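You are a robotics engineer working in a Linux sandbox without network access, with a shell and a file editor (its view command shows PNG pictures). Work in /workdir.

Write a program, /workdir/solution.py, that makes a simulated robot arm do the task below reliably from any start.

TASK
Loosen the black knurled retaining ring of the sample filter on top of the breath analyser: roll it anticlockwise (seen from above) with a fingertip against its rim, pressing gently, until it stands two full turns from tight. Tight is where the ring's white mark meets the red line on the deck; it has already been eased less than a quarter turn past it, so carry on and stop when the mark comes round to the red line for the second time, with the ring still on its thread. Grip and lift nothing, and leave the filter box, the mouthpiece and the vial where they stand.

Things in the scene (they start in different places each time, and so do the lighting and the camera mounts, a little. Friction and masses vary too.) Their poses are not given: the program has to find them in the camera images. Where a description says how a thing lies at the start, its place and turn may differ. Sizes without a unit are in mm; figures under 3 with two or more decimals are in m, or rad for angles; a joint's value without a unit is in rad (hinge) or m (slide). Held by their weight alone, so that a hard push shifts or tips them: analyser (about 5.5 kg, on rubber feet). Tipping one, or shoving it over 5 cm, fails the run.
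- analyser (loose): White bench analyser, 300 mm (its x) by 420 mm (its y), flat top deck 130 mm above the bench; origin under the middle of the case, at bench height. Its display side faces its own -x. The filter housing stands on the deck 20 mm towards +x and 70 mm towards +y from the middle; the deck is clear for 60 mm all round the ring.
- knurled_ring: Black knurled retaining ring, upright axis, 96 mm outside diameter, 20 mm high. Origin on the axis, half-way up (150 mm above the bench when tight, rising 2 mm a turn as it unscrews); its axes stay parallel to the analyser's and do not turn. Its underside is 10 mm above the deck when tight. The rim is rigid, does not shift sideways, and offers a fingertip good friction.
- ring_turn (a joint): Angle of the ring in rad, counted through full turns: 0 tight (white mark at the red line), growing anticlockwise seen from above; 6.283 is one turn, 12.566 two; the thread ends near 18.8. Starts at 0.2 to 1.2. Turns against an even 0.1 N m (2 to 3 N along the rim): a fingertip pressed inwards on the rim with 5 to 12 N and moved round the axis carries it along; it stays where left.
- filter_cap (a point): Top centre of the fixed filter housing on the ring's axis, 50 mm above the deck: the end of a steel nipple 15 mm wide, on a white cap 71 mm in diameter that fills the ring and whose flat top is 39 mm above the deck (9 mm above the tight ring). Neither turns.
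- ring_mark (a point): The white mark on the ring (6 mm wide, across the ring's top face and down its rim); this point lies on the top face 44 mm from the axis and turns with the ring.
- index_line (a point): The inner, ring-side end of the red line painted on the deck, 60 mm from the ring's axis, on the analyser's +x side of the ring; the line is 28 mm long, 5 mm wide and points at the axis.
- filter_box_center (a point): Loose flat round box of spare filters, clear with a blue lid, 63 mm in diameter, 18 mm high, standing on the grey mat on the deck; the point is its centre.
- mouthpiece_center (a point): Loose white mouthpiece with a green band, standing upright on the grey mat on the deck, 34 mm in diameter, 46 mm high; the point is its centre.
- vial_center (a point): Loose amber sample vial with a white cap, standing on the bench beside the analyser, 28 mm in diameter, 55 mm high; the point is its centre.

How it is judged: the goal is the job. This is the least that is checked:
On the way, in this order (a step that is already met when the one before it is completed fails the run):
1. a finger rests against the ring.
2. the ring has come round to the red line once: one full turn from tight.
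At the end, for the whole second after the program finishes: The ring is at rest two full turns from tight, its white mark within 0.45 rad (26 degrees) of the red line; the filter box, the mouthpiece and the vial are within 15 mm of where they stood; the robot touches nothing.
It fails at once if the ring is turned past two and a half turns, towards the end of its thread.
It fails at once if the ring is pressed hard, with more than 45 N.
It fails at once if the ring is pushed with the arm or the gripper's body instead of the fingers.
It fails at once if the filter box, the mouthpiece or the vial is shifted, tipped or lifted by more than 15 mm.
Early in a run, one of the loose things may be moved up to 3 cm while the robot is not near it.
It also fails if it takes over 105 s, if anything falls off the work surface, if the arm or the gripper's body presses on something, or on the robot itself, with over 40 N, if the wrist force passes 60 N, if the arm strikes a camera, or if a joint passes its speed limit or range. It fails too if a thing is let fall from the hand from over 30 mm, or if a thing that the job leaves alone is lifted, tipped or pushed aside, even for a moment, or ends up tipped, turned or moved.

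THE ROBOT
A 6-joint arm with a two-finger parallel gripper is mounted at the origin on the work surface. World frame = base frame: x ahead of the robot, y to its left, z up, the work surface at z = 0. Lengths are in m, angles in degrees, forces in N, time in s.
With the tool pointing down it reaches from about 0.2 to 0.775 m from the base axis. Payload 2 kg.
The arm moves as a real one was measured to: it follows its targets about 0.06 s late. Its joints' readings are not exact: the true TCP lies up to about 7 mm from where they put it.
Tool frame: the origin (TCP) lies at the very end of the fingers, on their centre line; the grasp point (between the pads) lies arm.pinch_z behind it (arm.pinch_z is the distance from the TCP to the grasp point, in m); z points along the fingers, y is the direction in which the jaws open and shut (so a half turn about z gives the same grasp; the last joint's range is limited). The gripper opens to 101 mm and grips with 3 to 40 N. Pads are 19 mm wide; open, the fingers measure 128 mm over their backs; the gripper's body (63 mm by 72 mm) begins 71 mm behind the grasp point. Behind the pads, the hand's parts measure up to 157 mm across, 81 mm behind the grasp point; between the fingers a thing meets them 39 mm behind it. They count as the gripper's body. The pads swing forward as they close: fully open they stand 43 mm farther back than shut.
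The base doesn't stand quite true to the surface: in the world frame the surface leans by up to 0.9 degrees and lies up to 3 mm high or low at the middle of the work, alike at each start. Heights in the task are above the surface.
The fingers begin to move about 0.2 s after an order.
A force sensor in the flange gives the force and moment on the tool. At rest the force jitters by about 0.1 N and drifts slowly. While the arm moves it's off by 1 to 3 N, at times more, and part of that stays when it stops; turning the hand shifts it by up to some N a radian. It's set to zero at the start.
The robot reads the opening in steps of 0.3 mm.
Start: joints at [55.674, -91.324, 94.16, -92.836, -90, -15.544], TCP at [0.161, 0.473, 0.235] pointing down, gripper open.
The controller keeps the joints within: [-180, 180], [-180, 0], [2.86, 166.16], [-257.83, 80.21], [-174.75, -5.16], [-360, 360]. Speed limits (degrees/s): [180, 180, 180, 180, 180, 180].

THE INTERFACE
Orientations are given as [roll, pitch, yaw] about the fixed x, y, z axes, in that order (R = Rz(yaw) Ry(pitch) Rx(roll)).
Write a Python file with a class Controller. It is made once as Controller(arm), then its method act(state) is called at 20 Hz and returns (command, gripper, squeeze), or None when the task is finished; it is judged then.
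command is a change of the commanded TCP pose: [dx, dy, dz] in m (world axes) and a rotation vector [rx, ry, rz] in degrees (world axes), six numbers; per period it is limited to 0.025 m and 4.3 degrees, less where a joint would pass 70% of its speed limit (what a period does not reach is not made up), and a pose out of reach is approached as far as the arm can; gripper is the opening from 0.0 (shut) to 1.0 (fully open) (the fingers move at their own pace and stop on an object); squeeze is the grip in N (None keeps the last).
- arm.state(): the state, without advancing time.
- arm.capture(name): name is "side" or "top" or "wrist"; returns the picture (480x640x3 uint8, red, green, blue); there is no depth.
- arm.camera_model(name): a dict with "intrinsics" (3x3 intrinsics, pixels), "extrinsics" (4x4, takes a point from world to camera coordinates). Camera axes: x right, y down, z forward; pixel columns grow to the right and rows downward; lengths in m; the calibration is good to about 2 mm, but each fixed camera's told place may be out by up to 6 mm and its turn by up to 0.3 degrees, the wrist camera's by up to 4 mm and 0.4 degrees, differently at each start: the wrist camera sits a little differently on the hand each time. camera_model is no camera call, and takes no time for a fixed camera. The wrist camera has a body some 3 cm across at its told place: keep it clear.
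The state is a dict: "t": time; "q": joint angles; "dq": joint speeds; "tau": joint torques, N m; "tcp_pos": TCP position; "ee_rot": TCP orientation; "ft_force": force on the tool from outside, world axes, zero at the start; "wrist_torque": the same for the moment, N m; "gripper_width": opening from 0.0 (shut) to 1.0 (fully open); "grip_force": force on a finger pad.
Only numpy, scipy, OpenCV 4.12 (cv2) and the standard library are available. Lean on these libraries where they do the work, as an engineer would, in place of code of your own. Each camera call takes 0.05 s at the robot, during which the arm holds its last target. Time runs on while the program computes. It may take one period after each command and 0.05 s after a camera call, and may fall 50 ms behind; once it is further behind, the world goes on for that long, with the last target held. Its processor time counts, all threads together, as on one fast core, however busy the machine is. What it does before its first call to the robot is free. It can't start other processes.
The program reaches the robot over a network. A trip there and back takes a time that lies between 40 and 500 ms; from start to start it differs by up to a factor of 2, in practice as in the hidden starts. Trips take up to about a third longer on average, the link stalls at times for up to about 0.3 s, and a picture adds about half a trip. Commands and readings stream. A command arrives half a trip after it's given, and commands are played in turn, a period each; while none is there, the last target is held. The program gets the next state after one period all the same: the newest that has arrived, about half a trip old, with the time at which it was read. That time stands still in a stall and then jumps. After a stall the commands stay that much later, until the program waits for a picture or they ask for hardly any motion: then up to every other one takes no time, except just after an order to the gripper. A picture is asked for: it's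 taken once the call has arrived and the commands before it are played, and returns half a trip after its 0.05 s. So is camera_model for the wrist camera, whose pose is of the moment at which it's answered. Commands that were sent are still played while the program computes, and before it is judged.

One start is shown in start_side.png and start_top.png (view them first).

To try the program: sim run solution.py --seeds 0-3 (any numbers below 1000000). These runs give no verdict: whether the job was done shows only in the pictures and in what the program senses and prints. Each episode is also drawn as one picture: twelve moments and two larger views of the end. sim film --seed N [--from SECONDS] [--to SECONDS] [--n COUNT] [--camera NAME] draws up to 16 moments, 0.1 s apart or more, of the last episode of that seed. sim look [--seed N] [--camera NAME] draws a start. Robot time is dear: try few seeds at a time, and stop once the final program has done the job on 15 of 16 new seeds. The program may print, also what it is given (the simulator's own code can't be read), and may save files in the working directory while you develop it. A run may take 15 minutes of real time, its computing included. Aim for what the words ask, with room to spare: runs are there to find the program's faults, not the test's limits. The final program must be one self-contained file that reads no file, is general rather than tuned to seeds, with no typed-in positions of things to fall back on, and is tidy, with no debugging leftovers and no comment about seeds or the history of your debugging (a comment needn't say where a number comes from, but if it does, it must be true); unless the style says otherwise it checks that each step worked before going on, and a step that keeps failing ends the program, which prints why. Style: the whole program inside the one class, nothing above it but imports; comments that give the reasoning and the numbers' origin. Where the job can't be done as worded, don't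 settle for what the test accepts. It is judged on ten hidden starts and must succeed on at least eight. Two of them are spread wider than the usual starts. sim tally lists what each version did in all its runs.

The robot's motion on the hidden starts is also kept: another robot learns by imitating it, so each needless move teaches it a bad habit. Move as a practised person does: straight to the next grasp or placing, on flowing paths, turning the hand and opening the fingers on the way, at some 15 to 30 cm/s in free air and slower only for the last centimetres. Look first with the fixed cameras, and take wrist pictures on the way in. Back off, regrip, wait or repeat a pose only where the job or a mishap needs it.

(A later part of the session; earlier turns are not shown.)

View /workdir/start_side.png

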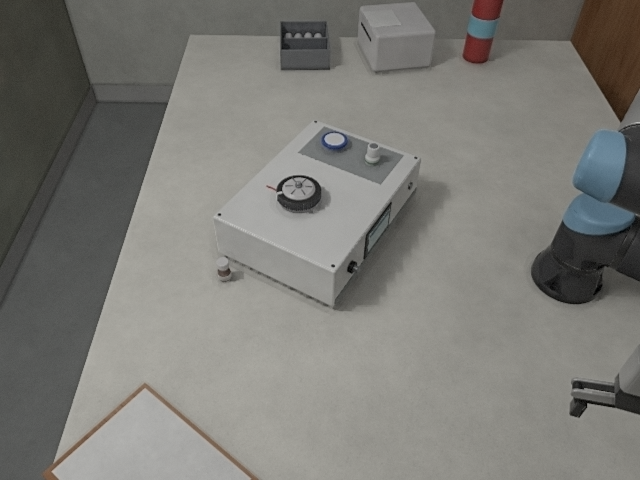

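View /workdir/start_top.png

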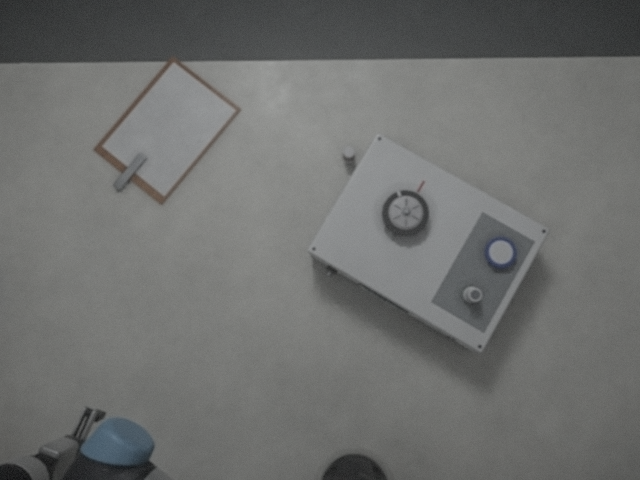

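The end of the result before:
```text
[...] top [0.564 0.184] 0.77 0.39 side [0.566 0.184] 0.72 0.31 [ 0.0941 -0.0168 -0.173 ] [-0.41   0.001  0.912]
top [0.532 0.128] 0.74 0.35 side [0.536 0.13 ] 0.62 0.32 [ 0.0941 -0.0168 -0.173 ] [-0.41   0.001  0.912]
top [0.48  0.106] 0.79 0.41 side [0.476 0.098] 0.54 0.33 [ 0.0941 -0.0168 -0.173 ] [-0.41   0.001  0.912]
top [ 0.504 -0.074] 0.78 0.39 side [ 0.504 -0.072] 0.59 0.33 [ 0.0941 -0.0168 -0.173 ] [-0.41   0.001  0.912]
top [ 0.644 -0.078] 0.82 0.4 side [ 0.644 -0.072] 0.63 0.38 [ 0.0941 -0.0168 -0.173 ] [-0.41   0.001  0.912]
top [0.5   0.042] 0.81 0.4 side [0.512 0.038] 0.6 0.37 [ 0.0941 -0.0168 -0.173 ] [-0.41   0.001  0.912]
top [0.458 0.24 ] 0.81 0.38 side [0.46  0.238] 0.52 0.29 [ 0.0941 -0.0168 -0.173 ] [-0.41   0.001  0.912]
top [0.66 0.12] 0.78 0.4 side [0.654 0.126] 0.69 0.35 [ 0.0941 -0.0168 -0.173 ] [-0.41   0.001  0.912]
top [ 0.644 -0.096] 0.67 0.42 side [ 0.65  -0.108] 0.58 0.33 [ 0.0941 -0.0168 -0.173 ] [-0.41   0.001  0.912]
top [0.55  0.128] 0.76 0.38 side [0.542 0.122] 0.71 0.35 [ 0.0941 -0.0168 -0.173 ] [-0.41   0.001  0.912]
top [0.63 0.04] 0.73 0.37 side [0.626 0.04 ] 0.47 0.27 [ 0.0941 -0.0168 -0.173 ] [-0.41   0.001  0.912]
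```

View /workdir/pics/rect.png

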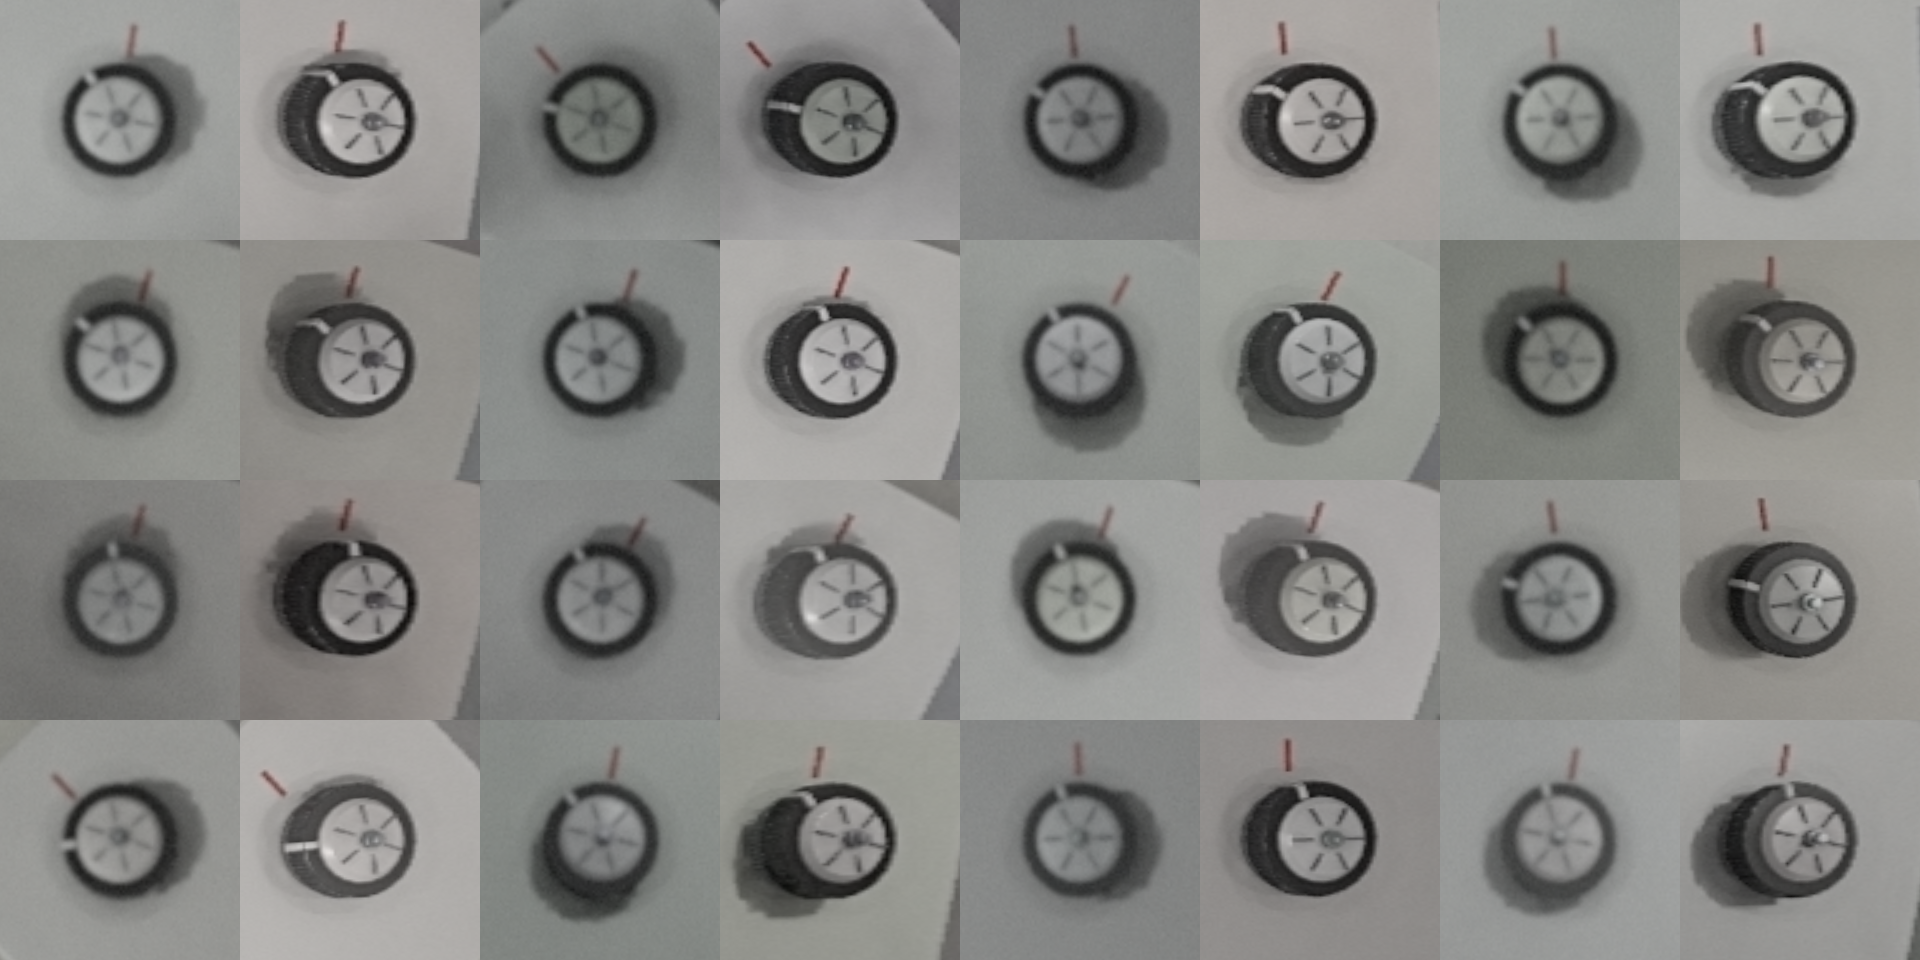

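```bash
cd /workdir; cat > dev/base.txt <<'E'
import numpy as np, cv2, pickle, os
from scipy.spatial.transform import Rotation as Rot
def proj(m,P):
    E=m['extrinsics'];c=(P@E[:3,:3].T+E[:3,3])@m['intrinsics'].T
    return (c[...,:2]/c[...,2:]).astype(np.float32)
def samp(im,m,P):
    uv=proj(m,P); return cv2.remap(im,uv[...,0],uv[...,1],cv2.INTER_LINEAR,borderMode=cv2.BORDER_REPLICATE)
def find(im,m):
    s=.002
    X,Y=np.meshgrid(np.arange(.15,.9,s),np.arange(-.45,.45,s),indexing='ij')
    g=samp(cv2.cvtColor(im,cv2.COLOR_RGB2GRAY),m,np.dstack([X,Y,X*0+.16]))
    r=np.hypot(*np.mgrid[-30:31,-30:31])*s
    T=1-((r>.036)&(r<.048)).astype(np.float32)
    sc=cv2.matchTemplate(g.astype(np.float32),T,cv2.TM_CCOEFF_NORMED)
    i,j=np.unravel_index(sc.argmax(),sc.shape)
    return np.array([X[i+30,j+30],Y[i+30,j+30]])
class Base:
    def __init__(s,arm):
        s.arm=arm; s.st=arm.state(); s.p=s.st['tcp_pos'].copy(); s.log=[]; s.pics=[]; s.tag=''; s.g=s.run(); s.sq=40
    def pic(s,*names):
        for n in names:
            s.pics.append((n,s.arm.capture(n),s.arm.camera_model(n),s.arm.state(),s.tag))
    def move(s,q,v):
        a=s.p.copy(); n=max(2,int(np.linalg.norm(q-a)/v/.05*1.5))
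        for i in range(1,n+1):
            u=i/n; yield a+(q-a)*(3*u*u-2*u**3)
    def hold(s,n):
        for i in range(n): yield s.p
    def act(s,st):
        s.st=st
        q=next(s.g,None)
        if q is None:
            pickle.dump((s.log,s.pics),open('/workdir/data/%s.pkl'%s.name,'wb')); return None
        d=q-s.p; s.p=q.copy(); s.log.append((s.tag,s.p.copy(),st))
        return [*d,0,0,0],0.,s.sq
E
cat dev/base.txt - > dev/e1.py <<'E'
class Controller(Base):
    name='e1'
    def probe(s,d,v,F):
        yield from s.hold(12); f0=s.st['ft_force'].copy(); a=s.p.copy()
        while -(s.st['ft_force']-f0)@d<F and np.linalg.norm(s.p-a)<.03: yield s.p+d*v*.05
        yield from s.hold(15)
    def run(s):
        s.pic('top'); c=find(*s.pics[0][1:3])
        y=np.radians(s.st['ee_rot'][2])
        P=lambda a,r,z: np.array([c[0]+r*np.cos(y+a),c[1]+r*np.sin(y+a),z])
        s.tag='go'
        yield from s.move(P(np.pi,.075,.22),.25); yield from s.hold(6); s.pic('wrist','side')
        yield from s.move(P(np.pi,.075,.145),.1)
        s.tag='deck'; yield from s.probe(np.array([0,0,-1.]),.003,4); z=s.p[2]+.011
        s.tag='up'; yield from s.move(P(np.pi,.075,z),.05)
        last=np.pi
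        for k,a in enumerate(np.pi+np.radians([0,45,90,180,270])):
            s.tag='mv'
            for b in np.linspace(last,a,int((a-last)*10)+2): yield P(b,.072,z)
            last=a
            yield from s.move(P(a,.068,z),.05)
            s.tag='p%d'%k; yield from s.probe(-np.array([np.cos(y+a),np.sin(y+a),0]),.003,11)
            s.pic('wrist','side')
            s.tag='b%d'%k; yield from s.move(P(a,.072,z),.01)
E
sim run dev/e1.py --seeds 0; python3 -c "import matplotlib; print(matplotlib.__version__)"
```

```text
seed 0: ran (73.03 s)
  peaks (forces smoothed over 0.04 s; joint_speed as a share of its limit): {'wrist_N': 24.17, 'joint_speed': 0.21}
seed 0 drawn, picture: /workdir/pics/film_17_0.png
1 run
Traceback (most recent call last):
  File "<string>", line 1, in <module>
    import matplotlib; print(matplotlib.__version__)
    ^^^^^^^^^^^^^^^^^
ModuleNotFoundError: No module named 'matplotlib'
```

```bash
cd /workdir; cat > dev/a1.py <<'E'
import pickle,numpy as np,cv2
np.set_printoptions(precision=2,suppress=True,linewidth=200)
log,pics=pickle.load(open('data/e1.pkl','rb'))
for t in ['deck','p0','p1','p2','p3','p4']:
    L=[l for l in log if l[0]==t]; print(t,len(L))
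    for l in L[8:12:3]+L[20:-32:10]+L[-32::2]: print('%.2f'%l[2]['t'],l[1]*1e3,l[2]['tcp_pos']*1e3,l[2]['ft_force'],l[2]['wrist_torque'],round(l[2]['gripper_width'],3))
w=[p[1][:,:,::-1] for p in pics if p[0]=='wrist']
s=[cv2.resize(p[1][90:330,190:510,::-1],(640,480),interpolation=cv2.INTER_CUBIC) for p in pics if p[0]=='side']
cv2.imwrite('pics/a.png',np.vstack([np.hstack(w[:3]),np.hstack(w[3:6])]))
cv2.imwrite('pics/b.png',np.vstack([np.hstack(s[:3]),np.hstack(s[3:6])]))
E
python3 dev/a1.py
```

View /workdir/pics/a.png

View /workdir/pics/b.png

View /workdir/pics/film_17_0.png

```text
deck 149
6.44 [497.85 -39.01 145.  ] [497.85 -39.   144.98] [-0.1   0.37 -0.51] [0.04 0.03 0.01] -0.0
6.59 [497.85 -39.01 145.  ] [497.85 -39.01 144.99] [ 0.03  0.4  -0.5 ] [ 0.02  0.02 -0.  ] -0.0
7.03 [497.85 -39.01 143.65] [497.85 -39.01 144.51] [-0.06 -0.26 -0.51] [ 0.03  0.02 -0.  ] -0.0
7.54 [497.85 -39.01 142.15] [497.86 -39.01 143.01] [ 0.41  0.83 -0.34] [0.03 0.01 0.01] -0.0
8.03 [497.85 -39.01 140.65] [497.85 -39.01 141.56] [ 0.42  0.35 -0.34] [ 0.02  0.   -0.01] -0.0
8.51 [497.85 -39.01 139.15] [497.85 -39.   140.11] [ 0.03  0.57 -0.  ] [ 0.03  0.03 -0.01] -0.0
9.02 [497.85 -39.01 137.65] [497.85 -39.01 138.59] [-0.54  0.04  0.11] [0.03 0.05 0.01] -0.0
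9.53 [497.85 -39.01 136.15] [497.85 -39.   137.04] [ 0.05 -0.23 -0.44] [ 0.02  0.04 -0.01] -0.0
10.04 [497.85 -39.01 134.65] [497.85 -39.01 135.56] [-0.85 -0.48  0.32] [0.   0.05 0.01] -0.0
10.53 [497.85 -39.01 133.15] [497.85 -39.   134.09] [-0.2   0.12  0.01] [ 0.02  0.04 -0.  ] -0.0
11.03 [497.85 -39.01 131.65] [497.85 -39.01 132.59] [-0.27  0.15  0.02] [ 0.04  0.03 -0.  ] -0.0
11.54 [497.85 -39.01 130.15] [497.85 -39.   131.06] [-0.65  0.2  -0.7 ] [0.03 0.05 0.  ] -0.0
11.88 [497.85 -39.01 129.1 ] [497.85 -39.01 130.06] [-0.25  0.02 -0.64] [ 0.02  0.02 -0.  ] -0.0
11.97 [497.85 -39.01 128.8 ] [497.85 -39.01 129.76] [ 0.24 -0.13 -0.72] [0.01 0.03 0.01] -0.0
12.09 [497.85 -39.01 128.5 ] [497.85 -39.   129.41] [ 0.39  0.24 -0.42] [ 0.02  0.03 -0.  ] -0.0
12.19 [497.85 -39.01 128.2 ] [497.85 -39.   129.11] [ 0.11  0.13 -0.81] [0.02 0.02 0.01] -0.0
12.27 [497.85 -39.01 127.9 ] [497.85 -39.   128.89] [-0.47  0.08 -0.62] [ 0.03  0.04 -0.  ] -0.0
12.38 [497.85 -39.01 127.6 ] [497.85 -39.01 128.54] [-0.58  0.76 -0.1 ] [0.03 0.05 0.  ] -0.0
12.49 [497.85 -39.01 127.3 ] [497.85 -39.   128.21] [-0.06  0.69  0.  ] [ 0.03  0.02 -0.01] -0.0
12.58 [497.85 -39.01 127.  ] [497.85 -39.01 127.93] [ 0.16  0.66 -0.28] [0.04 0.01 0.01] -0.0
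12.66 [497.85 -39.01 126.7 ] [497.85 -39.01 127.72] [0.32 0.68 0.11] [0.04 0.02 0.01] -0.0
12.79 [497.85 -39.01 126.7 ] [497.92 -39.03 127.55] [-2.25  1.69  5.97] [ 0.27  0.81 -0.  ] 0.0
12.88 [497.85 -39.01 126.7 ] [497.97 -39.04 127.49] [-3.99  1.93 10.19] [0.42 1.35 0.  ] 0.0
12.99 [497.85 -39.01 126.7 ] [498.01 -39.06 127.44] [-5.55  1.99 14.13] [0.58 1.91 0.01] 0.0
13.09 [497.85 -39.01 126.7 ] [498.   -39.05 127.45] [-5.48  2.14 13.18] [0.53 1.84 0.01] 0.0
13.19 [497.85 -39.01 126.7 ] [498.   -39.05 127.45] [-5.2   2.13 13.07] [0.55 1.83 0.  ] 0.0
13.28 [497.85 -39.01 126.7 ] [498.   -39.05 127.44] [-5.41  1.8  13.28] [0.54 1.84 0.02] 0.0
13.39 [497.85 -39.01 126.7 ] [498.   -39.05 127.45] [-5.11  1.99 13.31] [0.55 1.83 0.  ] 0.0
p0 94
14.38 [500.11 -32.38 137.7 ] [500.11 -32.35 137.69] [-0.84 -0.04 -0.45] [ 0.01  0.05 -0.  ] -0.0
14.53 [500.11 -32.38 137.7 ] [500.1  -32.37 137.69] [-0.43 -0.02 -0.03] [0.02 0.05 0.01] -0.0
14.97 [500.54 -31.1  137.7 ] [500.22 -32.01 137.7 ] [-0.72 -0.14 -0.17] [0.02 0.05 0.01] -0.0
15.49 [501.02 -29.68 137.7 ] [500.73 -30.52 137.7 ] [-1.01 -0.44 -0.36] [0.   0.06 0.01] -0.0
15.97 [501.51 -28.26 137.7 ] [501.2  -29.17 137.7 ] [-0.28  0.51 -0.64] [ 0.02  0.04 -0.01] -0.0
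16.48 [501.99 -26.84 137.7 ] [501.7 -27.7 137.7] [-0.29  0.15 -0.51] [ 0.04  0.03 -0.  ] -0.0
16.97 [502.47 -25.42 137.7 ] [502.13 -26.4  137.7 ] [-0.48 -0.31 -0.85] [0.01 0.03 0.01] -0.0
17.09 [502.57 -25.14 137.7 ] [502.26 -26.05 137.7 ] [-0.16  0.02  0.07] [0.02 0.02 0.02] -0.0
17.19 [502.67 -24.85 137.7 ] [502.35 -25.76 137.69] [-0.22  0.05 -0.28] [0.03 0.03 0.01] -0.0
17.29 [502.76 -24.57 137.7 ] [502.45 -25.48 137.7 ] [-0.29 -0.51 -0.52] [0.01 0.02 0.  ] -0.0
17.37 [502.86 -24.28 137.7 ] [502.5  -25.32 137.7 ] [-0.69 -1.29 -0.64] [-0.31  0.14 -0.  ] -0.0
17.47 [502.96 -24.   137.7 ] [502.54 -25.24 137.69] [-1.29 -3.44 -0.56] [-0.82  0.35  0.01] 0.0
17.58 [503.05 -23.72 137.7 ] [502.59 -25.14 137.7 ] [-2.38 -5.02 -0.76] [-1.42  0.6   0.04] 0.0
17.69 [503.15 -23.43 137.7 ] [502.63 -25.07 137.69] [-3.13 -6.68 -0.99] [-1.97  0.82  0.05] 0.0
17.79 [503.25 -23.15 137.7 ] [502.66 -24.99 137.69] [-4.01 -8.09 -0.73] [-2.47  1.05  0.06] 0.0
17.84 [503.34 -22.86 137.7 ] [502.68 -24.95 137.7 ] [-4.29 -8.56 -0.57] [-2.72  1.16  0.05] 0.0
17.99 [503.34 -22.86 137.7 ] [502.74 -24.85 137.7 ] [ -5.05 -11.04  -0.15] [-3.48  1.49  0.07] 0.0
18.08 [503.34 -22.86 137.7 ] [502.77 -24.78 137.7 ] [ -5.41 -12.56  -0.22] [-3.95  1.68  0.06] 0.0
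18.18 [503.34 -22.86 137.7 ] [502.81 -24.71 137.7 ] [ -6.08 -14.26  -0.2 ] [-4.47  1.89  0.08] 0.0
18.27 [503.34 -22.86 137.7 ] [502.82 -24.71 137.71] [ -6.49 -14.24  -0.14] [-4.5   1.92  0.08] 0.0
18.38 [503.34 -22.86 137.7 ] [502.81 -24.71 137.7 ] [ -6.5  -14.12   0.02] [-4.48  1.91  0.07] 0.0
18.49 [503.34 -22.86 137.7 ] [502.81 -24.71 137.7 ] [ -6.27 -14.28   0.01] [-4.48  1.91  0.07] 0.0
18.59 [503.34 -22.86 137.7 ] [502.81 -24.71 137.7 ] [ -6.38 -14.28   0.19] [-4.48  1.91  0.07] 0.0
p1 106
22.52 [552.04 -29.   137.7 ] [552.04 -28.97 137.7 ] [-0.16  0.81 -0.09] [ 0.05  0.03 -0.01] -0.0
22.67 [552.04 -29.   137.7 ] [552.04 -29.   137.7 ] [-0.35  0.18 -0.22] [0.04 0.01 0.  ] -0.0
23.09 [551.45 -27.79 137.7 ] [551.84 -28.61 137.7 ] [ 0.06 -0.31 -0.09] [0.02 0.02 0.  ] -0.0
23.61 [550.78 -26.45 137.7 ] [551.16 -27.21 137.69] [-0.18 -0.16 -0.55] [0.   0.04 0.01] -0.0
24.06 [550.12 -25.1  137.7 ] [550.56 -26.01 137.69] [-0.2  -0.25 -1.28] [0.   0.02 0.01] -0.0
24.60 [549.46 -23.76 137.7 ] [549.83 -24.54 137.69] [-0.1   0.64 -0.25] [ 0.05  0.04 -0.01] -0.0
25.11 [548.8  -22.41 137.7 ] [549.18 -23.21 137.7 ] [-0.41  0.23 -0.95] [0.03 0.04 0.  ] -0.0
25.62 [548.13 -21.06 137.7 ] [548.5  -21.83 137.69] [ 0.   -0.08 -0.33] [0.02 0.04 0.01] -0.0
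25.78 [547.87 -20.53 137.7 ] [548.29 -21.39 137.7 ] [-0.14  0.29  0.45] [ 0.02  0.04 -0.  ] -0.0
25.78 [547.74 -20.26 137.7 ] [548.29 -21.39 137.7 ] [-0.14  0.29  0.45] [ 0.02  0.04 -0.  ] -0.0
25.97 [547.6  -19.99 137.7 ] [548.07 -20.97 137.7 ] [-0.3  -0.57  0.46] [-0.12 -0.02  0.01] -0.0
26.08 [547.47 -19.72 137.7 ] [548.07 -20.97 137.71] [-0.11 -0.72  0.37] [-0.18 -0.06 -0.  ] -0.0
26.22 [547.34 -19.45 137.7 ] [547.89 -20.68 137.79] [ 1.14 -4.13 -0.95] [-1.26 -0.54 -0.01] -0.0
26.30 [547.2  -19.18 137.7 ] [547.84 -20.62 137.83] [ 2.15 -5.22 -1.59] [-1.59 -0.76 -0.01] -0.0
26.41 [547.07 -18.91 137.7 ] [547.79 -20.53 137.87] [ 2.65 -6.86 -1.74] [-2.06 -1.02 -0.02] -0.0
26.48 [546.94 -18.64 137.7 ] [547.75 -20.47 137.91] [ 3.27 -7.94 -1.72] [-2.38 -1.2  -0.02] -0.0
26.62 [546.81 -18.37 137.7 ] [547.68 -20.36 137.96] [ 4.17 -9.73 -2.51] [-2.96 -1.53 -0.02] -0.0
26.70 [546.81 -18.37 137.7 ] [547.64 -20.29 138.  ] [  4.83 -10.62  -2.71] [-3.31 -1.75 -0.03] -0.0
26.82 [546.81 -18.37 137.7 ] [547.59 -20.2  138.04] [  5.98 -12.59  -2.86] [-3.82 -2.04 -0.03] -0.0
26.91 [546.81 -18.37 137.7 ] [547.55 -20.15 138.08] [  6.3  -13.35  -3.45] [-4.12 -2.2  -0.04] -0.0
26.92 [546.81 -18.37 137.7 ] [547.55 -20.14 138.09] [  6.34 -13.52  -3.37] [-4.14 -2.22 -0.04] -0.0
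26.92 [546.81 -18.37 137.7 ] [547.55 -20.14 138.09] [  6.34 -13.52  -3.37] [-4.14 -2.22 -0.04] -0.0
27.18 [546.81 -18.37 137.7 ] [547.55 -20.15 138.08] [  6.4  -13.41  -3.33] [-4.09 -2.22 -0.03] -0.0
27.30 [546.81 -18.37 137.7 ] [547.55 -20.15 138.08] [  6.45 -13.38  -3.34] [-4.09 -2.21 -0.04] -0.0
p2 144
31.48 [586.38  10.11 137.7 ] [586.36  10.17 137.72] [-0.25  0.29 -0.07] [ 0.01  0.03 -0.01] -0.0
31.67 [586.38  10.11 137.7 ] [586.37  10.11 137.7 ] [-0.5   0.15 -0.25] [0.02 0.04 0.  ] -0.0
32.08 [585.1   10.54 137.7 ] [586.23  10.15 137.71] [-0.18  0.36 -0.29] [ 0.03  0.04 -0.01] -0.0
32.62 [583.68  11.02 137.7 ] [584.85  10.63 137.7 ] [-0.33 -0.4  -0.26] [ 0.01  0.03 -0.  ] -0.0
33.12 [582.26  11.51 137.7 ] [583.42  11.11 137.7 ] [-0.58  0.46  0.65] [ 0.03  0.05 -0.  ] -0.0
33.62 [580.84  11.99 137.7 ] [582.    11.59 137.7 ] [-0.15  0.4  -0.43] [0.03 0.02 0.  ] -0.0
34.10 [579.42  12.47 137.7 ] [580.63  12.06 137.7 ] [-0.22  0.08 -0.17] [ 0.02  0.03 -0.  ] -0.0
34.60 [578.    12.96 137.7 ] [579.21  12.54 137.7 ] [ 0.05 -0.04  0.21] [0.02 0.02 0.  ] -0.0
35.12 [576.58  13.44 137.7 ] [577.75  13.04 137.7 ] [ 0.61  0.12 -0.4 ] [ 0.02  0.01 -0.01] -0.0
35.62 [575.16  13.92 137.7 ] [576.32  13.52 137.7 ] [-0.27 -0.34 -0.5 ] [ 0.    0.02 -0.  ] -0.0
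36.10 [573.74  14.41 137.7 ] [574.95  13.99 137.7 ] [-0.3  -0.24  0.59] [0.01 0.05 0.01] -0.0
36.60 [572.32  14.89 137.7 ] [573.53  14.48 137.7 ] [-0.19  0.48  0.  ] [ 0.04  0.05 -0.  ] -0.0
36.72 [572.04  14.98 137.7 ] [573.2   14.59 137.69] [-0.72  0.31 -0.1 ] [ 0.03  0.04 -0.01] -0.0
36.82 [571.75  15.08 137.7 ] [572.91  14.68 137.7 ] [-0.17  0.05 -0.02] [ 0.02  0.04 -0.  ] -0.0
36.88 [571.47  15.18 137.7 ] [572.73  14.74 137.7 ] [-0.17  0.61  0.07] [0.04 0.02 0.01] -0.0
37.02 [571.18  15.27 137.7 ] [572.45  14.84 137.74] [ 1.53  0.05 -0.57] [-0.11 -0.45 -0.02] -0.0
37.11 [570.9   15.37 137.7 ] [572.34  14.86 137.79] [ 2.79 -0.8  -1.02] [-0.24 -0.92 -0.  ] -0.0
37.22 [570.62  15.47 137.7 ] [572.23  14.89 137.86] [ 5.01 -1.47 -1.3 ] [-0.41 -1.58 -0.02] -0.0
37.31 [570.33  15.56 137.7 ] [572.14  14.91 137.92] [ 6.68 -2.04 -1.83] [-0.56 -2.11 -0.02] -0.0
37.42 [570.05  15.66 137.7 ] [572.04  14.93 137.98] [ 8.59 -2.37 -2.39] [-0.72 -2.75 -0.02] -0.0
37.47 [569.76  15.76 137.7 ] [571.99  14.95 138.02] [ 9.71 -2.47 -2.67] [-0.8  -3.04 -0.02] -0.0
37.60 [569.76  15.76 137.7 ] [571.86  14.98 138.09] [11.89 -3.45 -3.9 ] [-1.01 -3.84 -0.02] -0.0
37.69 [569.76  15.76 137.7 ] [571.77  15.   138.16] [13.48 -4.11 -4.07] [-1.16 -4.37 -0.03] -0.0
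37.82 [569.76  15.76 137.7 ] [571.65  15.03 138.24] [15.8  -4.57 -4.64] [-1.34 -5.11 -0.03] 0.0
37.92 [569.76  15.76 137.7 ] [571.3   15.14 138.19] [13.49 -3.78 -4.09] [-1.14 -4.48 -0.03] -0.0
38.02 [569.76  15.76 137.7 ] [571.2   15.18 138.18] [13.95 -3.72 -4.66] [-1.18 -4.56 -0.03] -0.0
38.09 [569.76  15.76 137.7 ] [571.21  15.18 138.18] [14.07 -3.61 -4.57] [-1.18 -4.56 -0.02] -0.0
38.22 [569.76  15.76 137.7 ] [571.21  15.18 138.18] [14.05 -3.89 -4.54] [-1.17 -4.55 -0.02] -0.0
p3 126
43.77 [543.89  96.38 137.7 ] [543.87  96.36 137.73] [-0.41  0.52  0.08] [ 0.04  0.05 -0.  ] -0.0
43.88 [543.89  96.38 137.7 ] [543.88  96.37 137.71] [-0.49  0.31 -0.05] [0.03 0.04 0.01] -0.0
44.38 [543.46  95.1  137.7 ] [543.71  95.87 137.69] [-0.92  0.02 -0.56] [0.02 0.06 0.  ] -0.0
44.88 [542.98  93.68 137.7 ] [543.25  94.53 137.69] [-0.44  0.21 -0.26] [0.02 0.04 0.  ] -0.0
45.35 [542.49  92.26 137.7 ] [542.79  93.17 137.7 ] [-0.51 -0.06 -0.63] [0.02 0.05 0.  ] -0.0
45.88 [542.01  90.84 137.7 ] [542.27  91.63 137.69] [-0.56  0.48 -0.25] [ 0.03  0.04 -0.  ] -0.0
46.38 [541.53  89.42 137.7 ] [541.79  90.21 137.7 ] [-0.3   0.29 -0.29] [ 0.02  0.02 -0.01] -0.0
46.88 [541.04  88.   137.7 ] [541.3   88.79 137.69] [ 0.03  0.5  -0.3 ] [0.02 0.02 0.01] -0.0
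47.36 [540.56  86.58 137.7 ] [540.84  87.43 137.69] [-0.37  0.7  -0.01] [ 0.03  0.05 -0.  ] -0.0
47.85 [540.08  85.16 137.7 ] [540.38  86.1  137.7 ] [-0.26  0.19 -0.02] [0.01 0.04 0.  ] -0.0
48.08 [539.88  84.59 137.7 ] [540.13  85.36 137.69] [-0.01  0.22 -0.59] [ 0.02  0.01 -0.  ] -0.0
48.17 [539.79  84.31 137.7 ] [540.03  85.04 137.7 ] [-0.21  0.15 -0.39] [ 0.01  0.05 -0.  ] -0.0
48.28 [539.69  84.02 137.7 ] [539.97  84.86 137.7 ] [-0.66  0.58 -0.42] [ 0.15 -0.    0.01] -0.0
48.36 [539.59  83.74 137.7 ] [539.91  84.74 137.72] [0.31 2.29 0.13] [ 0.73 -0.24 -0.01] -0.0
48.45 [539.5   83.46 137.7 ] [539.89  84.68 137.75] [ 1.03  3.55 -0.26] [ 1.07 -0.4  -0.01] -0.0
48.58 [539.4   83.17 137.7 ] [539.83  84.58 137.78] [ 1.9   5.67 -0.06] [ 1.74 -0.64 -0.03] -0.0
48.67 [539.3   82.89 137.7 ] [539.8   84.52 137.79] [ 2.33  7.17 -0.22] [ 2.17 -0.83 -0.04] -0.0
48.78 [539.21  82.6  137.7 ] [539.76  84.43 137.82] [ 3.28  9.08 -0.55] [ 2.76 -1.08 -0.06] -0.0
48.87 [539.11  82.32 137.7 ] [539.72  84.38 137.85] [ 4.11 10.29 -0.19] [ 3.19 -1.27 -0.06] -0.0
48.97 [539.11  82.32 137.7 ] [539.69  84.3  137.86] [ 4.53 12.07 -0.67] [ 3.71 -1.48 -0.05] -0.0
49.08 [539.11  82.32 137.7 ] [539.64  84.22 137.89] [ 5.34 13.78 -0.56] [ 4.29 -1.73 -0.07] -0.0
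49.18 [539.11  82.32 137.7 ] [539.62  84.19 137.91] [ 5.38 14.95 -0.79] [ 4.54 -1.84 -0.07] -0.0
49.27 [539.11  82.32 137.7 ] [539.62  84.19 137.91] [ 5.4  14.53 -0.57] [ 4.52 -1.84 -0.07] -0.0
49.38 [539.11  82.32 137.7 ] [539.61  84.18 137.9 ] [ 5.58 14.65 -0.37] [ 4.5  -1.85 -0.06] -0.0
49.48 [539.11  82.32 137.7 ] [539.61  84.19 137.9 ] [ 5.49 14.65 -0.09] [ 4.52 -1.84 -0.07] -0.0
49.58 [539.11  82.32 137.7 ] [539.61  84.19 137.9 ] [ 5.44 14.6  -0.67] [ 4.51 -1.83 -0.08] -0.0
p4 227
54.58 [457.62  53.89 137.7 ] [456.42  54.27 137.36] [-13.43   4.06   6.41] [ 0.97  4.22 -0.04] -0.0
54.74 [457.62  53.89 137.7 ] [456.42  54.28 137.37] [-13.14   3.77   6.21] [ 0.92  4.18 -0.03] -0.0
55.20 [458.9   53.46 137.7 ] [456.59  54.23 137.27] [-17.1    4.76   7.62] [ 1.24  5.37 -0.03] 0.0
55.68 [460.32  52.98 137.7 ] [457.68  53.96 137.22] [-19.3    5.44   8.52] [ 1.58  5.95 -0.02] 0.0
56.17 [461.74  52.49 137.7 ] [459.08  53.58 137.23] [-19.47   5.89   8.02] [ 1.79  5.91 -0.01] 0.0
56.70 [463.16  52.01 137.7 ] [460.61  53.14 137.23] [-19.31   6.89   9.  ] [ 2.    5.87 -0.01] 0.0
57.17 [464.58  51.53 137.7 ] [461.97  52.72 137.24] [-19.19   6.91   9.05] [2.1  5.84 0.01] 0.0
57.68 [466.    51.04 137.7 ] [463.42  52.27 137.24] [-19.39   7.01   8.88] [2.18 5.82 0.02] 0.0
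58.19 [467.42  50.56 137.7 ] [464.87  51.81 137.25] [-19.58   7.82   8.96] [2.28 5.82 0.01] 0.0
58.68 [468.84  50.08 137.7 ] [466.28  51.35 137.26] [-19.25   8.05   8.75] [2.32 5.8  0.01] 0.0
59.18 [470.26  49.59 137.7 ] [467.7   50.88 137.26] [-19.16   8.2    8.49] [2.36 5.8  0.01] 0.0
59.69 [471.68  49.11 137.7 ] [469.15  50.4  137.27] [-18.2    8.66   8.62] [2.38 5.76 0.01] 0.0
60.20 [473.1   48.63 137.7 ] [470.59  49.92 137.28] [-18.28   8.37   8.66] [2.4  5.77 0.01] 0.0
60.69 [474.52  48.15 137.7 ] [471.99  49.46 137.28] [-18.88   7.56   8.94] [2.38 5.78 0.01] 0.0
61.20 [475.94  47.66 137.7 ] [473.44  48.97 137.29] [-18.42   7.48   8.75] [2.38 5.75 0.02] 0.0
61.68 [477.36  47.18 137.7 ] [474.81  48.5  137.29] [-19.03   8.13   8.47] [2.43 5.8  0.02] 0.0
62.20 [478.78  46.7  137.7 ] [476.29  48.   137.3 ] [-18.97   8.53   8.99] [2.44 5.8  0.  ] 0.0
62.70 [480.2   46.21 137.7 ] [477.62  47.56 137.31] [-19.3    7.87   9.33] [2.43 5.81 0.01] 0.0
63.19 [481.62  45.73 137.7 ] [479.01  47.08 137.31] [-19.06   8.2    9.94] [2.45 5.81 0.01] 0.0
63.68 [483.04  45.25 137.7 ] [480.41  46.61 137.31] [-19.09   7.54   9.64] [2.42 5.81 0.  ] 0.0
63.94 [483.75  45.01 137.7 ] [481.15  46.36 137.32] [-18.95   7.89   9.62] [ 2.45  5.8  -0.  ] 0.0
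64.05 [484.04  44.91 137.7 ] [481.46  46.26 137.32] [-18.67   7.64   9.69] [2.42 5.8  0.  ] 0.0
64.14 [484.32  44.81 137.7 ] [481.71  46.17 137.32] [-19.5    7.98   9.75] [ 2.43  5.83 -0.  ] 0.0
64.24 [484.6   44.72 137.7 ] [482.    46.07 137.32] [-19.61   7.81   9.89] [2.43 5.83 0.01] 0.0
64.33 [484.89  44.62 137.7 ] [482.26  45.99 137.32] [-19.76   7.33  10.39] [2.43 5.84 0.  ] 0.0
64.45 [485.17  44.52 137.7 ] [482.59  45.87 137.33] [-19.53   7.36  10.44] [ 2.43  5.84 -0.  ] 0.0
64.55 [485.46  44.43 137.7 ] [482.88  45.77 137.33] [-19.39   7.74  10.63] [2.44 5.82 0.  ] 0.0
64.63 [485.74  44.33 137.7 ] [483.11  45.7  137.33] [-19.21   7.72  10.09] [2.43 5.83 0.  ] 0.0
64.73 [486.02  44.23 137.7 ] [483.4   45.6  137.33] [-19.05   8.04   9.93] [2.43 5.83 0.01] 0.0
64.84 [486.02  44.23 137.7 ] [483.7   45.49 137.33] [-19.4    8.14   9.75] [2.43 5.83 0.  ] 0.0
64.95 [486.02  44.23 137.7 ] [484.01  45.39 137.33] [-19.45   8.16  10.11] [ 2.44  5.83 -0.  ] 0.0
65.05 [486.02  44.23 137.7 ] [484.3   45.29 137.33] [-19.42   7.81   9.5 ] [2.42 5.82 0.01] 0.0
65.13 [486.02  44.23 137.7 ] [484.41  45.25 137.34] [-18.91   7.65   9.72] [2.42 5.75 0.01] 0.0
65.25 [486.02  44.23 137.7 ] [484.41  45.25 137.34] [-18.7    7.53   9.49] [2.41 5.74 0.01] 0.0
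65.35 [486.02  44.23 137.7 ] [484.41  45.25 137.34] [-18.92   7.64   9.57] [2.41 5.73 0.01] 0.0
65.43 [486.02  44.23 137.7 ] [484.41  45.26 137.34] [-19.01   7.86   9.44] [2.4  5.74 0.01] 0.0
```

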